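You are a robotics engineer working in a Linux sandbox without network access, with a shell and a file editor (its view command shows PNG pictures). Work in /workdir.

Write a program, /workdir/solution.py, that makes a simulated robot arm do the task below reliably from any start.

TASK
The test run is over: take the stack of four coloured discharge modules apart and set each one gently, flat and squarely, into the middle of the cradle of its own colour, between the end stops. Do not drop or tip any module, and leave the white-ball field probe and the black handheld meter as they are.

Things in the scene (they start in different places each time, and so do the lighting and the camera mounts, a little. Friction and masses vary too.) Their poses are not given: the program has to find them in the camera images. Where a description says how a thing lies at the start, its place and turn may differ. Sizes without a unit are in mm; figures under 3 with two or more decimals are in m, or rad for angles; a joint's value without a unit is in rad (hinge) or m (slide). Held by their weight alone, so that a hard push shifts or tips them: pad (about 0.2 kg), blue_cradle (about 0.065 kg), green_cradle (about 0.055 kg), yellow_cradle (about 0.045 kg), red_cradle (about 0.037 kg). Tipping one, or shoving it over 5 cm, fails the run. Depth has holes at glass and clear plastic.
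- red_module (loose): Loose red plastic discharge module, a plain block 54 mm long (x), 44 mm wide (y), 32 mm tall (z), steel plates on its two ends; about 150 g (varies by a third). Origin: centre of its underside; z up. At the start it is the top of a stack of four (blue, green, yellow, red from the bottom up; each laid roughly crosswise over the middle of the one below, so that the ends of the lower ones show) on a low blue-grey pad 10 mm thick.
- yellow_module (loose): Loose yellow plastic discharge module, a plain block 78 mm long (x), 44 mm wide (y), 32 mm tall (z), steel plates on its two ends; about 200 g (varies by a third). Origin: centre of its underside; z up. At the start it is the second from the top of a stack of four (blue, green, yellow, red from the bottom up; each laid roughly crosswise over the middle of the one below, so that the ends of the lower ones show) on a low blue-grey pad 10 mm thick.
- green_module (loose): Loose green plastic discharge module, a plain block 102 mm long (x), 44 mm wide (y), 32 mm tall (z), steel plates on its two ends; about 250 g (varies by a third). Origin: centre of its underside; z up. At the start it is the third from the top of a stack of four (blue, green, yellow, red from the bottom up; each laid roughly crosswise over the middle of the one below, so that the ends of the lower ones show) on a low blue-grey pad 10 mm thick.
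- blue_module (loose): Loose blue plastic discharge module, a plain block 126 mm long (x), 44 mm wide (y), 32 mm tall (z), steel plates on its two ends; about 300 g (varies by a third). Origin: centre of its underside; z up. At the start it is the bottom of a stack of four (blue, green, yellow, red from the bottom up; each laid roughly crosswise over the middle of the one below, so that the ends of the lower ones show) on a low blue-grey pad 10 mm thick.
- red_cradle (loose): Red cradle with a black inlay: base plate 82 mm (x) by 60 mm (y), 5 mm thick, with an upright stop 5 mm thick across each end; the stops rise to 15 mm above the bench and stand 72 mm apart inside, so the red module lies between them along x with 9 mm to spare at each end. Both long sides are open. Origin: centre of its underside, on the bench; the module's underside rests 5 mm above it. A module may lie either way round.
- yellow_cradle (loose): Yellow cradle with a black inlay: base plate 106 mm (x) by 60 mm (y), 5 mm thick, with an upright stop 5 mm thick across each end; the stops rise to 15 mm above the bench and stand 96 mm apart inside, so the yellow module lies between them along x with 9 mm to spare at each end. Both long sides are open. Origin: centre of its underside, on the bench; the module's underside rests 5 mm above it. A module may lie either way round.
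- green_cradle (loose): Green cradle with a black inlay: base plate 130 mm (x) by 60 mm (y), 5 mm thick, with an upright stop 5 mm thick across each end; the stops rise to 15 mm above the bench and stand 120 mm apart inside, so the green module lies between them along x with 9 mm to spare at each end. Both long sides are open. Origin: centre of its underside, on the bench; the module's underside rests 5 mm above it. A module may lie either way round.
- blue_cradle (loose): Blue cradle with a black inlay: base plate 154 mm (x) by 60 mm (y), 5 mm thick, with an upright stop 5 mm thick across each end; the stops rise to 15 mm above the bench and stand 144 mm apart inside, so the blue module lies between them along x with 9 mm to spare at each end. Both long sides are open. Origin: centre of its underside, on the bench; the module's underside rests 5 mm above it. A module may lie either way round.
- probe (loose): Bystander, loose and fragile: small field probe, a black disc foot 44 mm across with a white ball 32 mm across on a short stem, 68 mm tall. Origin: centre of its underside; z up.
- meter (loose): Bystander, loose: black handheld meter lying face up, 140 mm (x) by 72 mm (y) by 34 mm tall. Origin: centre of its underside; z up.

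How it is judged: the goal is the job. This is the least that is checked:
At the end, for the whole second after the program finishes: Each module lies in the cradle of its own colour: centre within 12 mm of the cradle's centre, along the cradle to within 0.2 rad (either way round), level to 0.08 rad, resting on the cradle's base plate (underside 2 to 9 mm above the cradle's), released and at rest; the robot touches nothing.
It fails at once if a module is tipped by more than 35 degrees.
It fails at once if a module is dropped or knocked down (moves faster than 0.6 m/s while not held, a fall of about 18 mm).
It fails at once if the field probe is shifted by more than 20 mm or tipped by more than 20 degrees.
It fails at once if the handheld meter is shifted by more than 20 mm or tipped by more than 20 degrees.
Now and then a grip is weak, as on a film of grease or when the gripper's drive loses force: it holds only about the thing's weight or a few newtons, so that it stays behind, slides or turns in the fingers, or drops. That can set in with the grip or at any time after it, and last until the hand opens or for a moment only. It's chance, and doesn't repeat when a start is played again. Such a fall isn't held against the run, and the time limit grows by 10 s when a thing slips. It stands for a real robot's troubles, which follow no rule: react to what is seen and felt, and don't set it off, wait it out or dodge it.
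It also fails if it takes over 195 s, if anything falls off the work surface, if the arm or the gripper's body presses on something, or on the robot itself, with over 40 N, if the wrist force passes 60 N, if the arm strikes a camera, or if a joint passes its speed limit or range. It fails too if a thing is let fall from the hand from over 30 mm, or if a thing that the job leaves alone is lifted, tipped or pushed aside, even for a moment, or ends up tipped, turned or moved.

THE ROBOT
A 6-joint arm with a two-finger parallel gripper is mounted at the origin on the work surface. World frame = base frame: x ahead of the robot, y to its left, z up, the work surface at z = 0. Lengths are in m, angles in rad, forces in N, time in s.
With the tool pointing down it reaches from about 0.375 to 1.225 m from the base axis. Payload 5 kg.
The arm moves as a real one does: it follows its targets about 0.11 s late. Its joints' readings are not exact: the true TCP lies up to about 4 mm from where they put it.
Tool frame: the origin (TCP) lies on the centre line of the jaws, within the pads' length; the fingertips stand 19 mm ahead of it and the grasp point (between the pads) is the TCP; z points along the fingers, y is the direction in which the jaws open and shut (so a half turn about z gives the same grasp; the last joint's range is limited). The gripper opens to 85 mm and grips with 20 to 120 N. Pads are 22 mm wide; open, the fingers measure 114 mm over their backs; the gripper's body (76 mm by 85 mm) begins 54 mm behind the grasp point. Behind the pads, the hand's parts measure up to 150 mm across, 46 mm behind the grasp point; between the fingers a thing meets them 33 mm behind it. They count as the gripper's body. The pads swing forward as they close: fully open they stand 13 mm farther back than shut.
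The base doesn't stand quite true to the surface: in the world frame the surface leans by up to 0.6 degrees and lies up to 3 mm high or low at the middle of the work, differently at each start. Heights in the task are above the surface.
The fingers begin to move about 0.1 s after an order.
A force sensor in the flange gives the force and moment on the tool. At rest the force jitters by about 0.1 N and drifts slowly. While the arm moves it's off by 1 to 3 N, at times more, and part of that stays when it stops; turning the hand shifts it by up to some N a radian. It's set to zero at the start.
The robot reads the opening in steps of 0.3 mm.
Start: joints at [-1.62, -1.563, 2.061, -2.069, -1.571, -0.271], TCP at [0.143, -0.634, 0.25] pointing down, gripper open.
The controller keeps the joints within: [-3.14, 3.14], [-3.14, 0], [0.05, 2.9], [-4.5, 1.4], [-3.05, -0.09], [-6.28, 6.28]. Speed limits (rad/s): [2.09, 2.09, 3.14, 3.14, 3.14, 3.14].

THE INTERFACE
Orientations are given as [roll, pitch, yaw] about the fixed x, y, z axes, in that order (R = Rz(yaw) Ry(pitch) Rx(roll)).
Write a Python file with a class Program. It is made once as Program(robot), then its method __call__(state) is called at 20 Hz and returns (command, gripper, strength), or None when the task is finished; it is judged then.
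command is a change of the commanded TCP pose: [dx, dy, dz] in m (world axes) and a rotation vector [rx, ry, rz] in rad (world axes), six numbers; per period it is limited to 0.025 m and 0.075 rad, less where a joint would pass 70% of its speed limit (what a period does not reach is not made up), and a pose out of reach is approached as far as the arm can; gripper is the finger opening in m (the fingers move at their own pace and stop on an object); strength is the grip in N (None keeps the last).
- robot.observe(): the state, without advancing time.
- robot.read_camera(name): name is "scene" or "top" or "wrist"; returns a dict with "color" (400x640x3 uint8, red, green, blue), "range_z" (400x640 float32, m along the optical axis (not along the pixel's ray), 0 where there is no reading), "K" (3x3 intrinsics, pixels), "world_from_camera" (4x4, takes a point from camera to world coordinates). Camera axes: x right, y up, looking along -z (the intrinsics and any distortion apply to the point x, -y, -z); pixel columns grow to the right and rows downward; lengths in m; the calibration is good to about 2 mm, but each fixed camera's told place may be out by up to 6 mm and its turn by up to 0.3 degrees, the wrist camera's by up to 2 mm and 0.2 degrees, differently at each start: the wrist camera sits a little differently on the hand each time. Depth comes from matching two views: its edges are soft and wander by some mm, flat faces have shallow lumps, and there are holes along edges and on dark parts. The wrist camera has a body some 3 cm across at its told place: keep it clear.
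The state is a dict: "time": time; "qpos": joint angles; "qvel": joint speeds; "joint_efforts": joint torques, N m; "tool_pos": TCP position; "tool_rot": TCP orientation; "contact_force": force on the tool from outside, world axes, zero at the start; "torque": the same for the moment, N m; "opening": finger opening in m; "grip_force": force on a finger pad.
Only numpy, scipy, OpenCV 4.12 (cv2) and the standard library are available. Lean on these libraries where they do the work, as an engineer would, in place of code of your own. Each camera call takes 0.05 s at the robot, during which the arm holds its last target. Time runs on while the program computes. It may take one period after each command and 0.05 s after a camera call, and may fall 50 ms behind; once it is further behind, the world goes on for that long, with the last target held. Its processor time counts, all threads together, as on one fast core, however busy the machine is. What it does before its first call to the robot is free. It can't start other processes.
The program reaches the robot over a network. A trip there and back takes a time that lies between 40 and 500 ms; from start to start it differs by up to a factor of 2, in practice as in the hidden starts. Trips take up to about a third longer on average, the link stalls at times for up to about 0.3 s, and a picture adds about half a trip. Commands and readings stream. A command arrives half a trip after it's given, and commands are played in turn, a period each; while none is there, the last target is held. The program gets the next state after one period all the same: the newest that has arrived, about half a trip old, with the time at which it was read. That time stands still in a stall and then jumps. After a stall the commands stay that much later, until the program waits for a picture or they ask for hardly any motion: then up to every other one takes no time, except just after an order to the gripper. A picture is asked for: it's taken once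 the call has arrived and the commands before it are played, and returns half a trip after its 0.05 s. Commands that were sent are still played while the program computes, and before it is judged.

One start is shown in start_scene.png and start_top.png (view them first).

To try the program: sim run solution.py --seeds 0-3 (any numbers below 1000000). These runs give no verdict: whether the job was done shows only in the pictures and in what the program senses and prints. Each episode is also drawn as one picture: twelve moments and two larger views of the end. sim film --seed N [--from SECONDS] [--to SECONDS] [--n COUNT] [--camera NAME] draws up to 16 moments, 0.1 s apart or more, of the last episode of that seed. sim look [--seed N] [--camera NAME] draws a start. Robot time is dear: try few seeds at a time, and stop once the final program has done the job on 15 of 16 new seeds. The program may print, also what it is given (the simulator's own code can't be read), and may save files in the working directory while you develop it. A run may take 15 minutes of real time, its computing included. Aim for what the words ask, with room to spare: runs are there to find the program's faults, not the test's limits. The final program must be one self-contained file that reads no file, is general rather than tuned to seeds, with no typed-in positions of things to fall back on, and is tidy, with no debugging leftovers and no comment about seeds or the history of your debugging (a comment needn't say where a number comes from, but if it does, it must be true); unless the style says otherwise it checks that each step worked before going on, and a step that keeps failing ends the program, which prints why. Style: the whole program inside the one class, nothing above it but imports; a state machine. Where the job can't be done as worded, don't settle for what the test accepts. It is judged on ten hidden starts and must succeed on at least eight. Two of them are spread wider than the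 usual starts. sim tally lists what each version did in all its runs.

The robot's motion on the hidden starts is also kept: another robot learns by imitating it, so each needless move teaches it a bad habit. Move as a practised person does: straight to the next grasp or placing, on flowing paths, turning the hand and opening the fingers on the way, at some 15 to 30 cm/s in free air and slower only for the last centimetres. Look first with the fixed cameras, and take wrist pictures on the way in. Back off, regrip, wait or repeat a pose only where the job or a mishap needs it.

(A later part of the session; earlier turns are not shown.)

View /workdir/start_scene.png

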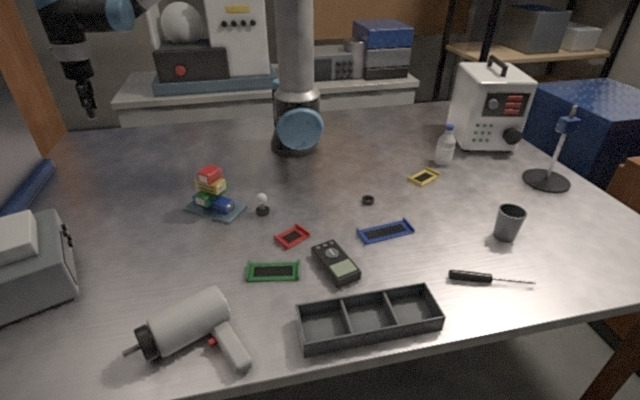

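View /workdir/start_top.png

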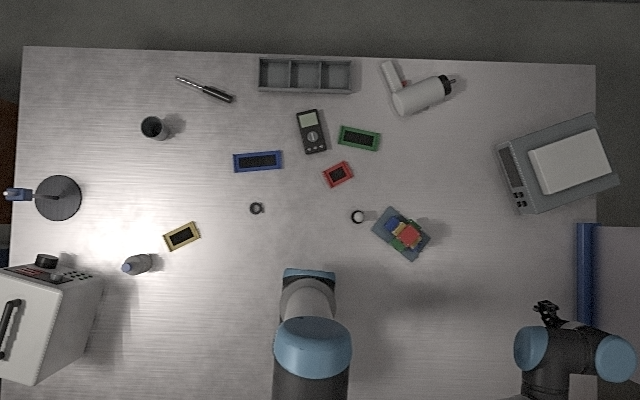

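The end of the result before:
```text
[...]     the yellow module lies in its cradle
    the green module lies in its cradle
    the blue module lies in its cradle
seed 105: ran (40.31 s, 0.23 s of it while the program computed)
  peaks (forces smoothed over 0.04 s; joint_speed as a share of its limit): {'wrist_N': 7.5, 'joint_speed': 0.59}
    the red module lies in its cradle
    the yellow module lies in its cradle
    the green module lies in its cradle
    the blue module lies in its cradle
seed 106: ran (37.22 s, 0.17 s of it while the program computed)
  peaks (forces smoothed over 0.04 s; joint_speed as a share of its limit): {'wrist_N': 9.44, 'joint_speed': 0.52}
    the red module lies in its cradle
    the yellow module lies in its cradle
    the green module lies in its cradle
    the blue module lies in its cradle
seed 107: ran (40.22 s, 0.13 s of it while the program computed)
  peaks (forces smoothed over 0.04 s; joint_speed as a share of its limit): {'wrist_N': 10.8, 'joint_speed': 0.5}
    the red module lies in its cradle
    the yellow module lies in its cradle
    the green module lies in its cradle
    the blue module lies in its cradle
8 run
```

```bash
cd /workdir; sim run solution.py --seeds 108-115 | grep -v "drawn\|printed"; cat > dev/ends.py <<'E'
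import cv2,glob,numpy as np,sys
for name,rng in (('a',range(100,108)),('b',range(108,116))):
    ims=[]
    for s in rng:
        im=cv2.imread(sorted(glob.glob(f'/workdir/pics/film_*_{s}.png'))[-1]); w=cv2.resize(im[675:,150:450],(240,360)); t=cv2.resize(im[735:1005,690:1110],(560,360),interpolation=cv2.INTER_CUBIC)
        x=np.hstack([w,t]); cv2.putText(x,str(s),(5,25),0,.8,(0,255,255),2); ims.append(x)
    cv2.imwrite(f'/workdir/pics/{name}.png',np.vstack([np.hstack(ims[i:i+2]) for i in range(0,8,2)]))
E
python3 dev/ends.py
```

View /workdir/pics/a.png

View /workdir/pics/b.png

```text
seed 108: ran (42.7 s, 0.14 s of it while the program computed)
  peaks (forces smoothed over 0.04 s; joint_speed as a share of its limit): {'wrist_N': 8.44, 'joint_speed': 0.41}
    the red module lies in its cradle
    the yellow module lies in its cradle
    the green module lies in its cradle
    the blue module lies in its cradle
seed 109: ran (42.66 s, 0.29 s of it while the program computed)
  peaks (forces smoothed over 0.04 s; joint_speed as a share of its limit): {'wrist_N': 10.14, 'joint_speed': 0.42}
    the red module lies in its cradle
    yellow: the module slipped out of the fingers; trying again
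    the yellow module lies in its cradle
    the green module lies in its cradle
    the blue module lies in its cradle
seed 110: ran (43.74 s, 0.21 s of it while the program computed)
  peaks (forces smoothed over 0.04 s; joint_speed as a share of its limit): {'wrist_N': 9.38, 'joint_speed': 0.4}
    the red module lies in its cradle
    the yellow module lies in its cradle
    the green module lies in its cradle
    the blue module lies in its cradle
seed 111: ran (37.09 s, 0.18 s of it while the program computed)
  peaks (forces smoothed over 0.04 s; joint_speed as a share of its limit): {'wrist_N': 7.77, 'joint_speed': 0.34}
    the red module lies in its cradle
    the yellow module lies in its cradle
    the green module lies in its cradle
    the blue module lies in its cradle
seed 112: ran (43.12 s, 0.27 s of it while the program computed)
  peaks (forces smoothed over 0.04 s; joint_speed as a share of its limit): {'wrist_N': 8.19, 'joint_speed': 0.38}
    red: the module slipped out of the fingers; trying again
    the red module lies in its cradle
    the yellow module lies in its cradle
    the green module lies in its cradle
    the blue module lies in its cradle
seed 113: ran (37.56 s, 0.12 s of it while the program computed)
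  peaks (forces smoothed over 0.04 s; joint_speed as a share of its limit): {'wrist_N': 9.35, 'joint_speed': 0.53}
    the red module lies in its cradle
    the yellow module lies in its cradle
    the green module lies in its cradle
    the blue module lies in its cradle
seed 114: ran (39.37 s, 0.19 s of it while the program computed)
  peaks (forces smoothed over 0.04 s; joint_speed as a share of its limit): {'wrist_N': 6.36, 'joint_speed': 0.45}
    the red module lies in its cradle
    the yellow module lies in its cradle
    the green module lies in its cradle
    the blue module lies in its cradle
seed 115: ran (42.42 s, 0.28 s of it while the program computed)
  peaks (forces smoothed over 0.04 s; joint_speed as a share of its limit): {'wrist_N': 8.7, 'joint_speed': 0.48}
    the red module lies in its cradle
    the yellow module lies in its cradle
    the green module lies in its cradle
    the blue module lies in its cradle
8 run
```

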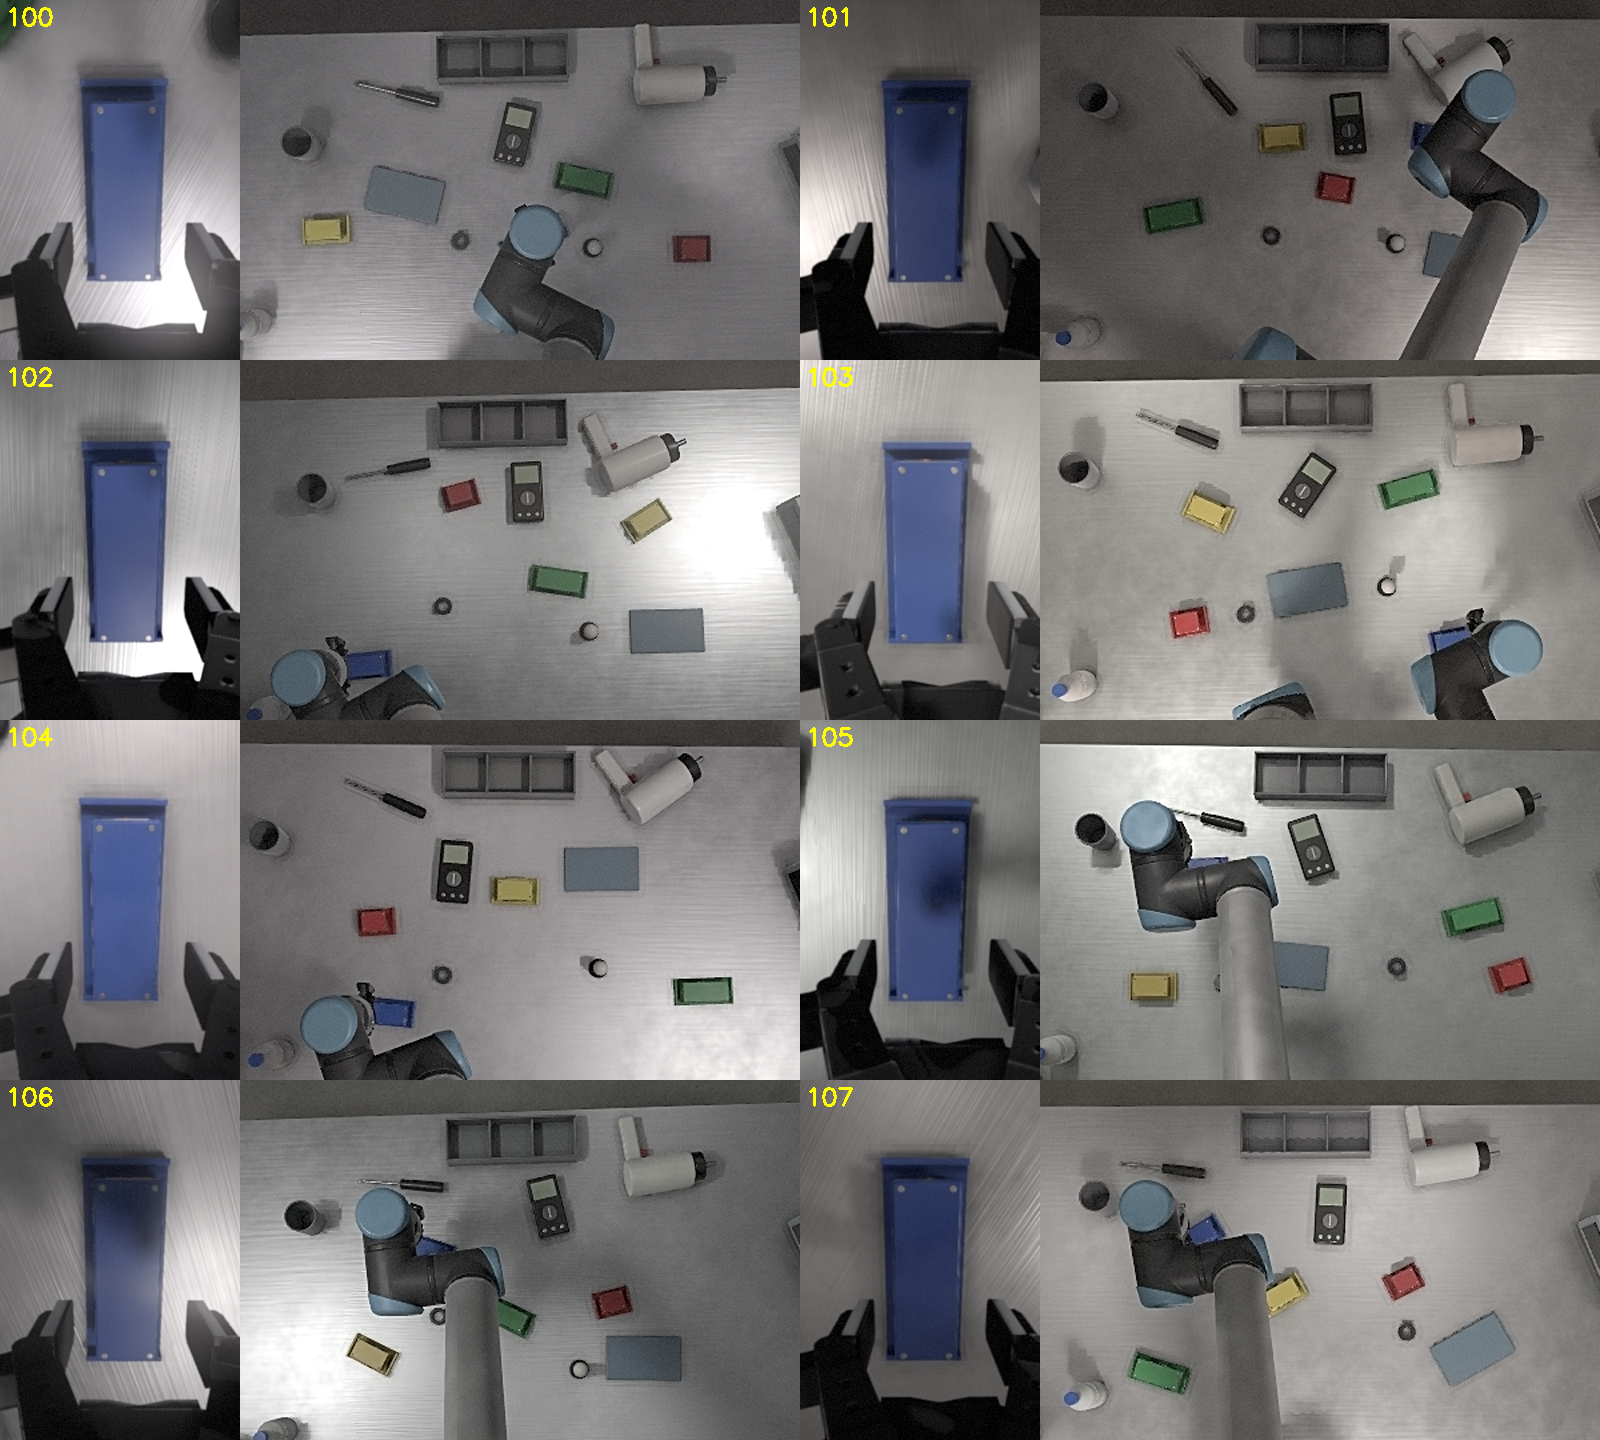

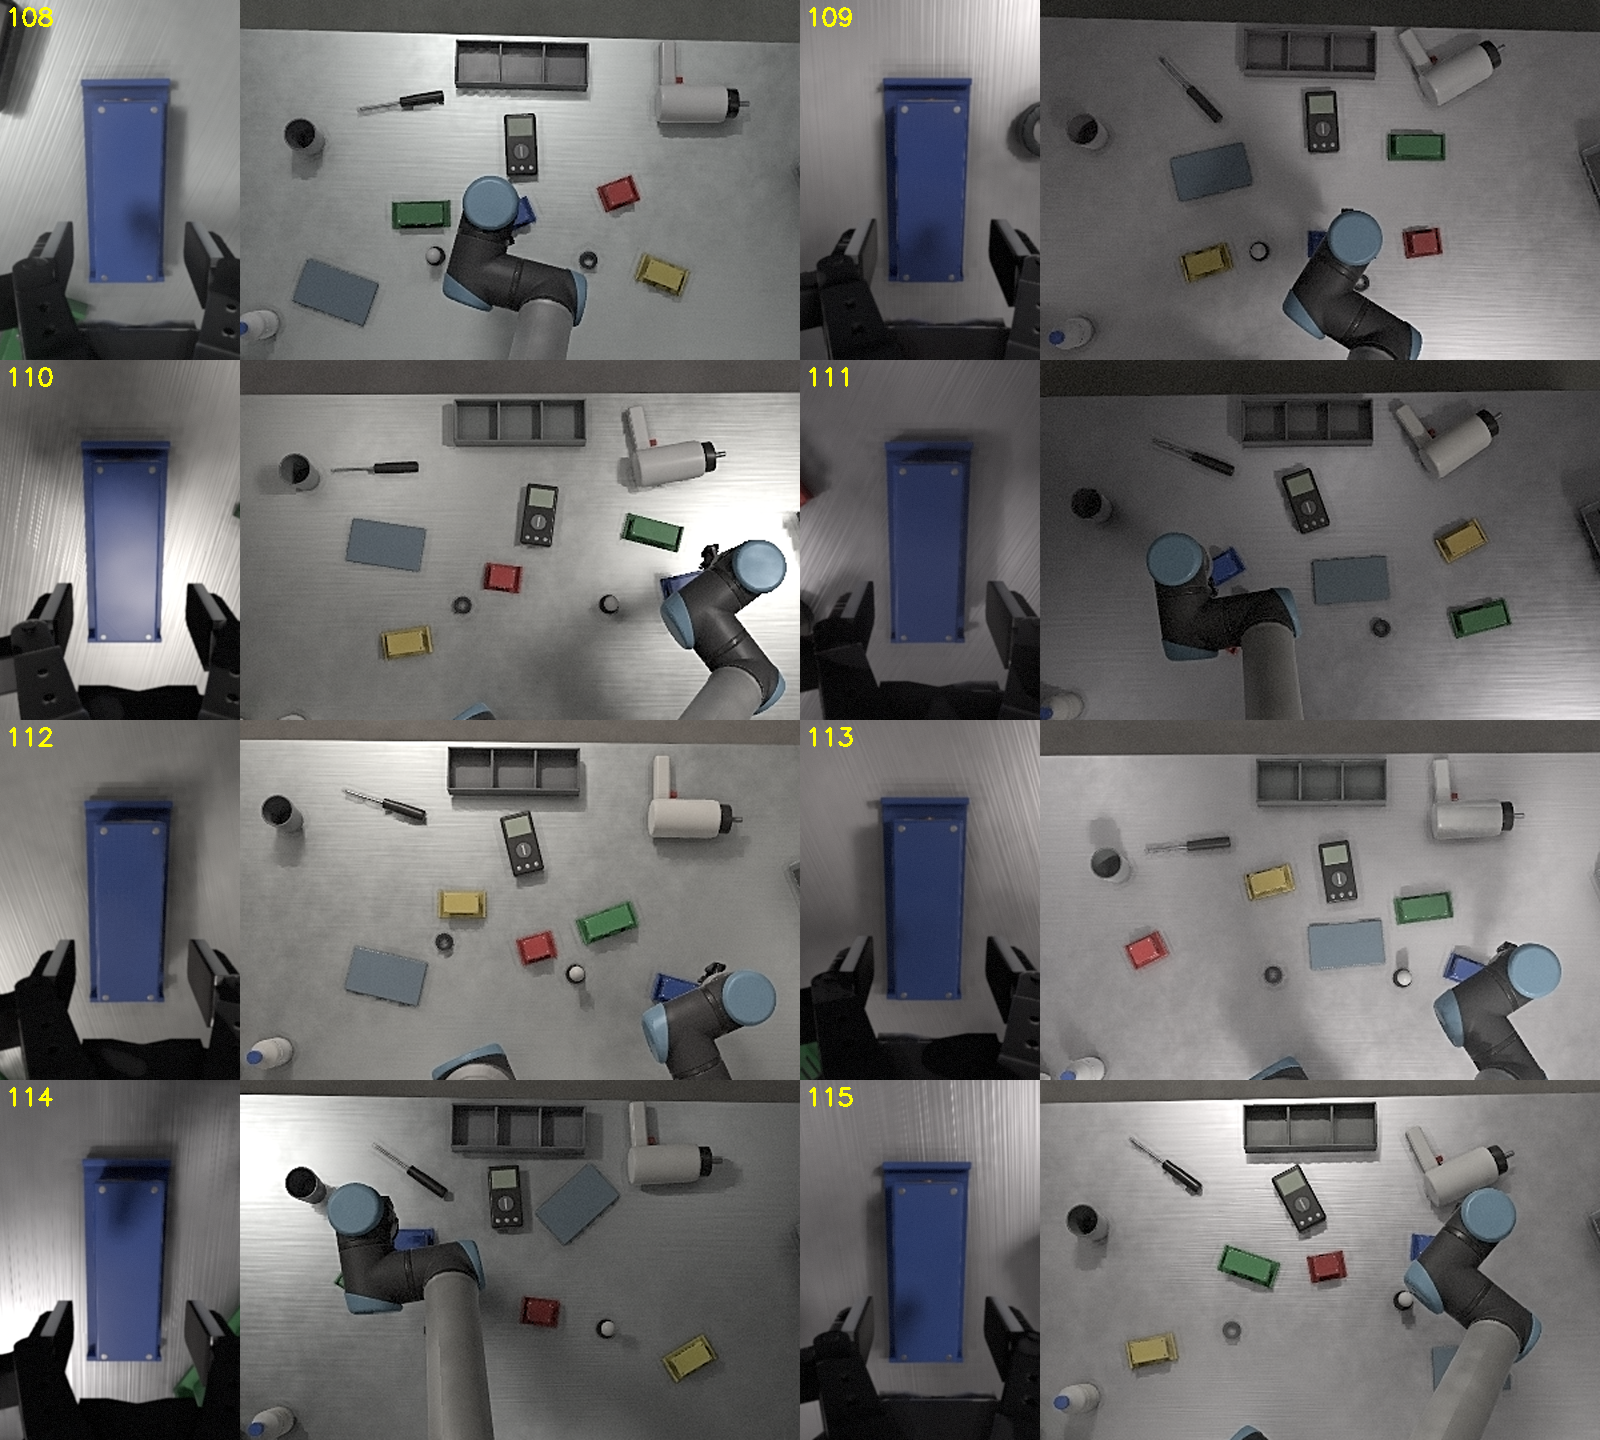

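```bash
cd /workdir; sim film --seed 100 --from 13.5 --to 21 --n 16; sim film --seed 104 --from 12.5 --to 20 --n 16; sim film --seed 109 --from 12.5 --to 20 --n 16; sim film --seed 112 --from 4 --to 10 --n 16; python3 - <<'E'
import cv2,glob,numpy as np
ims=[cv2.imread(sorted(glob.glob(f'pics/part_*_{s}.png'))[-1]) for s in (100,104,109,112)]
cv2.imwrite('pics/a.png',np.vstack([np.hstack(ims[:2]),np.hstack(ims[2:])]))
E
sim tally; grep -n -i "seed\|open(\|debug" solution.py; awk 'length>120' solution.py; wc -l solution.py
```

View /workdir/pics/a.png

```text
picture: /workdir/pics/part_1_100.png
picture: /workdir/pics/part_2_104.png
picture: /workdir/pics/part_3_109.png
picture: /workdir/pics/part_4_112.png
version 1, dev/grab.py: 8 runs, on seeds 0-7; peak wrist force 0 N, highest fall 0 mm, largest shift of a thing to be left alone 0 mm
version 2, dev/explore.py: 1 runs, on seeds 1; peak wrist force 61 N, highest fall 1 mm, largest shift of a thing to be left alone 0 mm
version 3, dev/explore.py: 1 runs, on seeds 1; peak wrist force 29 N, highest fall 0 mm, largest shift of a thing to be left alone 0 mm
version 4, dev/logged.py: 4 runs, on seeds 0-3; peak wrist force 20 N, highest fall 0 mm, largest shift of a thing to be left alone 0 mm
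version 5, dev/logged.py: 8 runs, on seeds 10-17; peak wrist force 52 N, highest fall 0 mm, largest shift of a thing to be left alone 0 mm
version 6, dev/logged.py: 8 runs, on seeds 15-22; peak wrist force 61 N, highest fall 0 mm, largest shift of a thing to be left alone 0 mm
version 7, dev/logged.py: 4 runs, on seeds 22-25; peak wrist force 60 N, highest fall 0 mm, largest shift of a thing to be left alone 0 mm
version 8, dev/logged.py: 3 runs, on seeds 30-32; peak wrist force 61 N, highest fall 1 mm, largest shift of a thing to be left alone 9 mm
version 9, solution.py as it stands: 16 runs, on seeds 100-115; peak wrist force 11 N, highest fall 0 mm, largest shift of a thing to be left alone 0 mm
191:    def _reopen(self):
674:        seed = coloured & (view.height > self.TALL)
675:        seed[seed] = np.linalg.norm(view.points[seed] - near, axis=1) < radius
676:        seed = self._largest(self._grow(seed, -2))
677:        plane = self._fit_plane(view.points[seed], 0.001, 0.6)
682:        face = self._largest(self._grow(self._grow(face, -3), 3), seed)
771 solution.py
```

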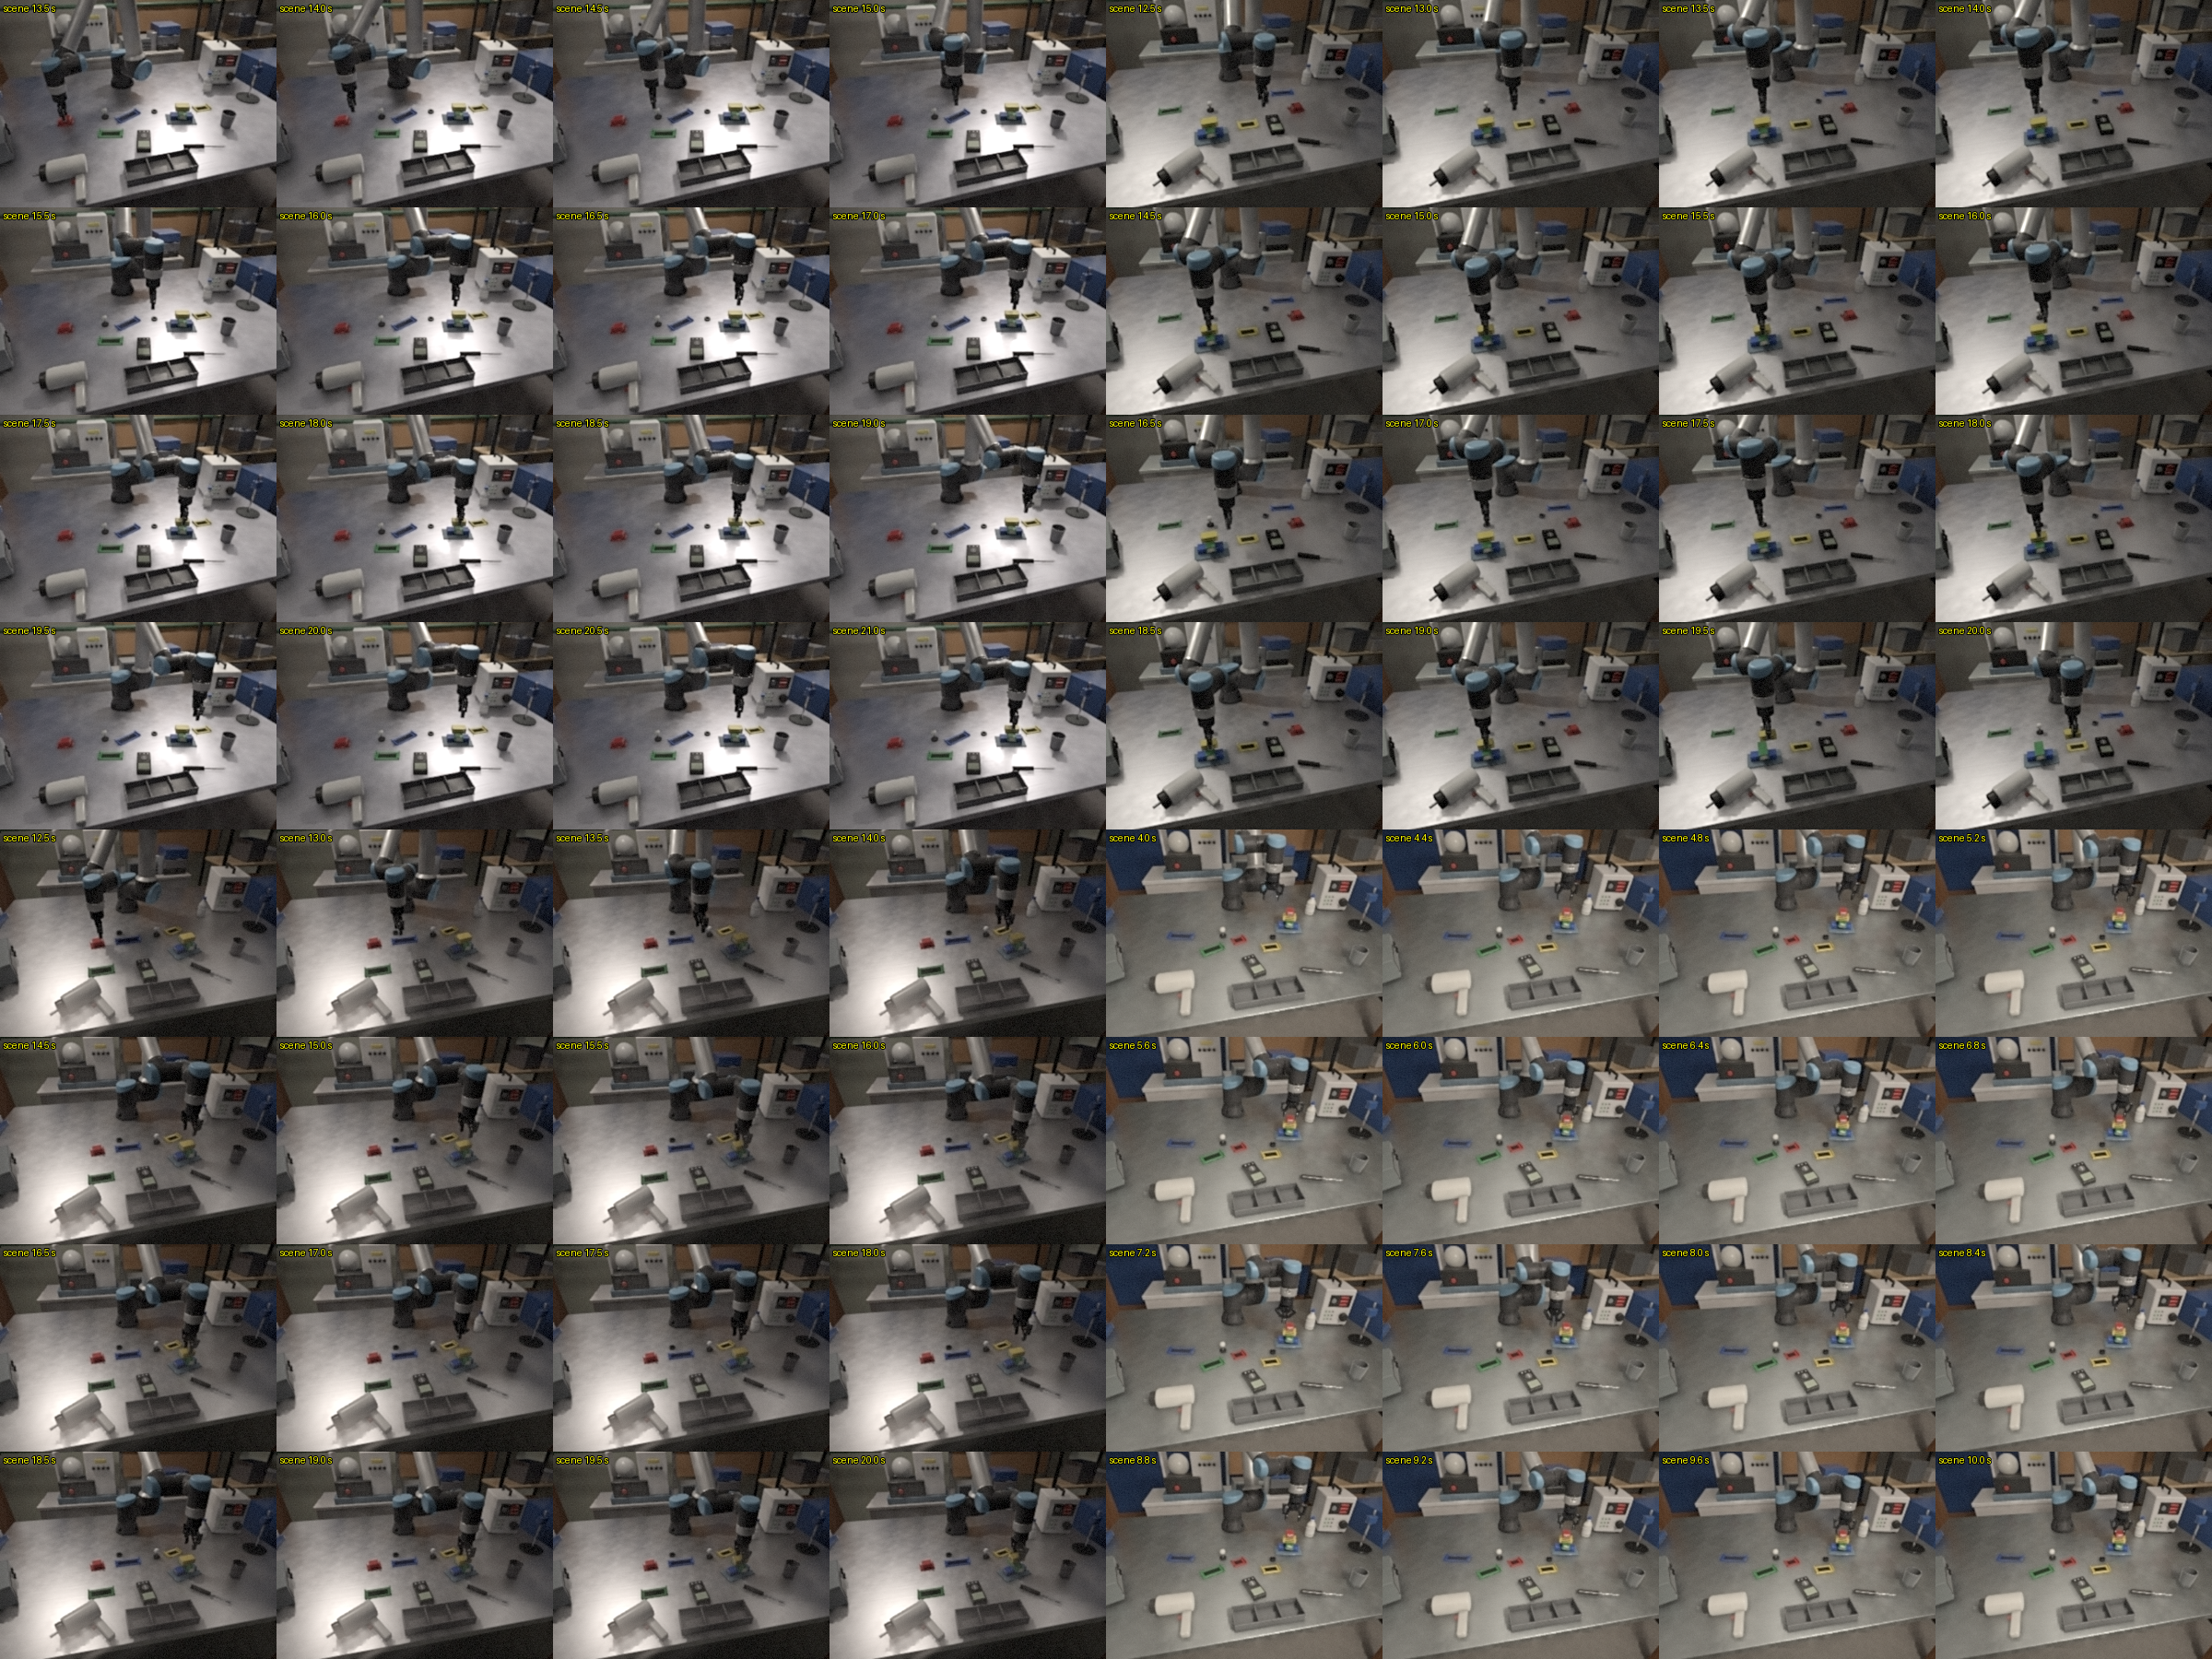

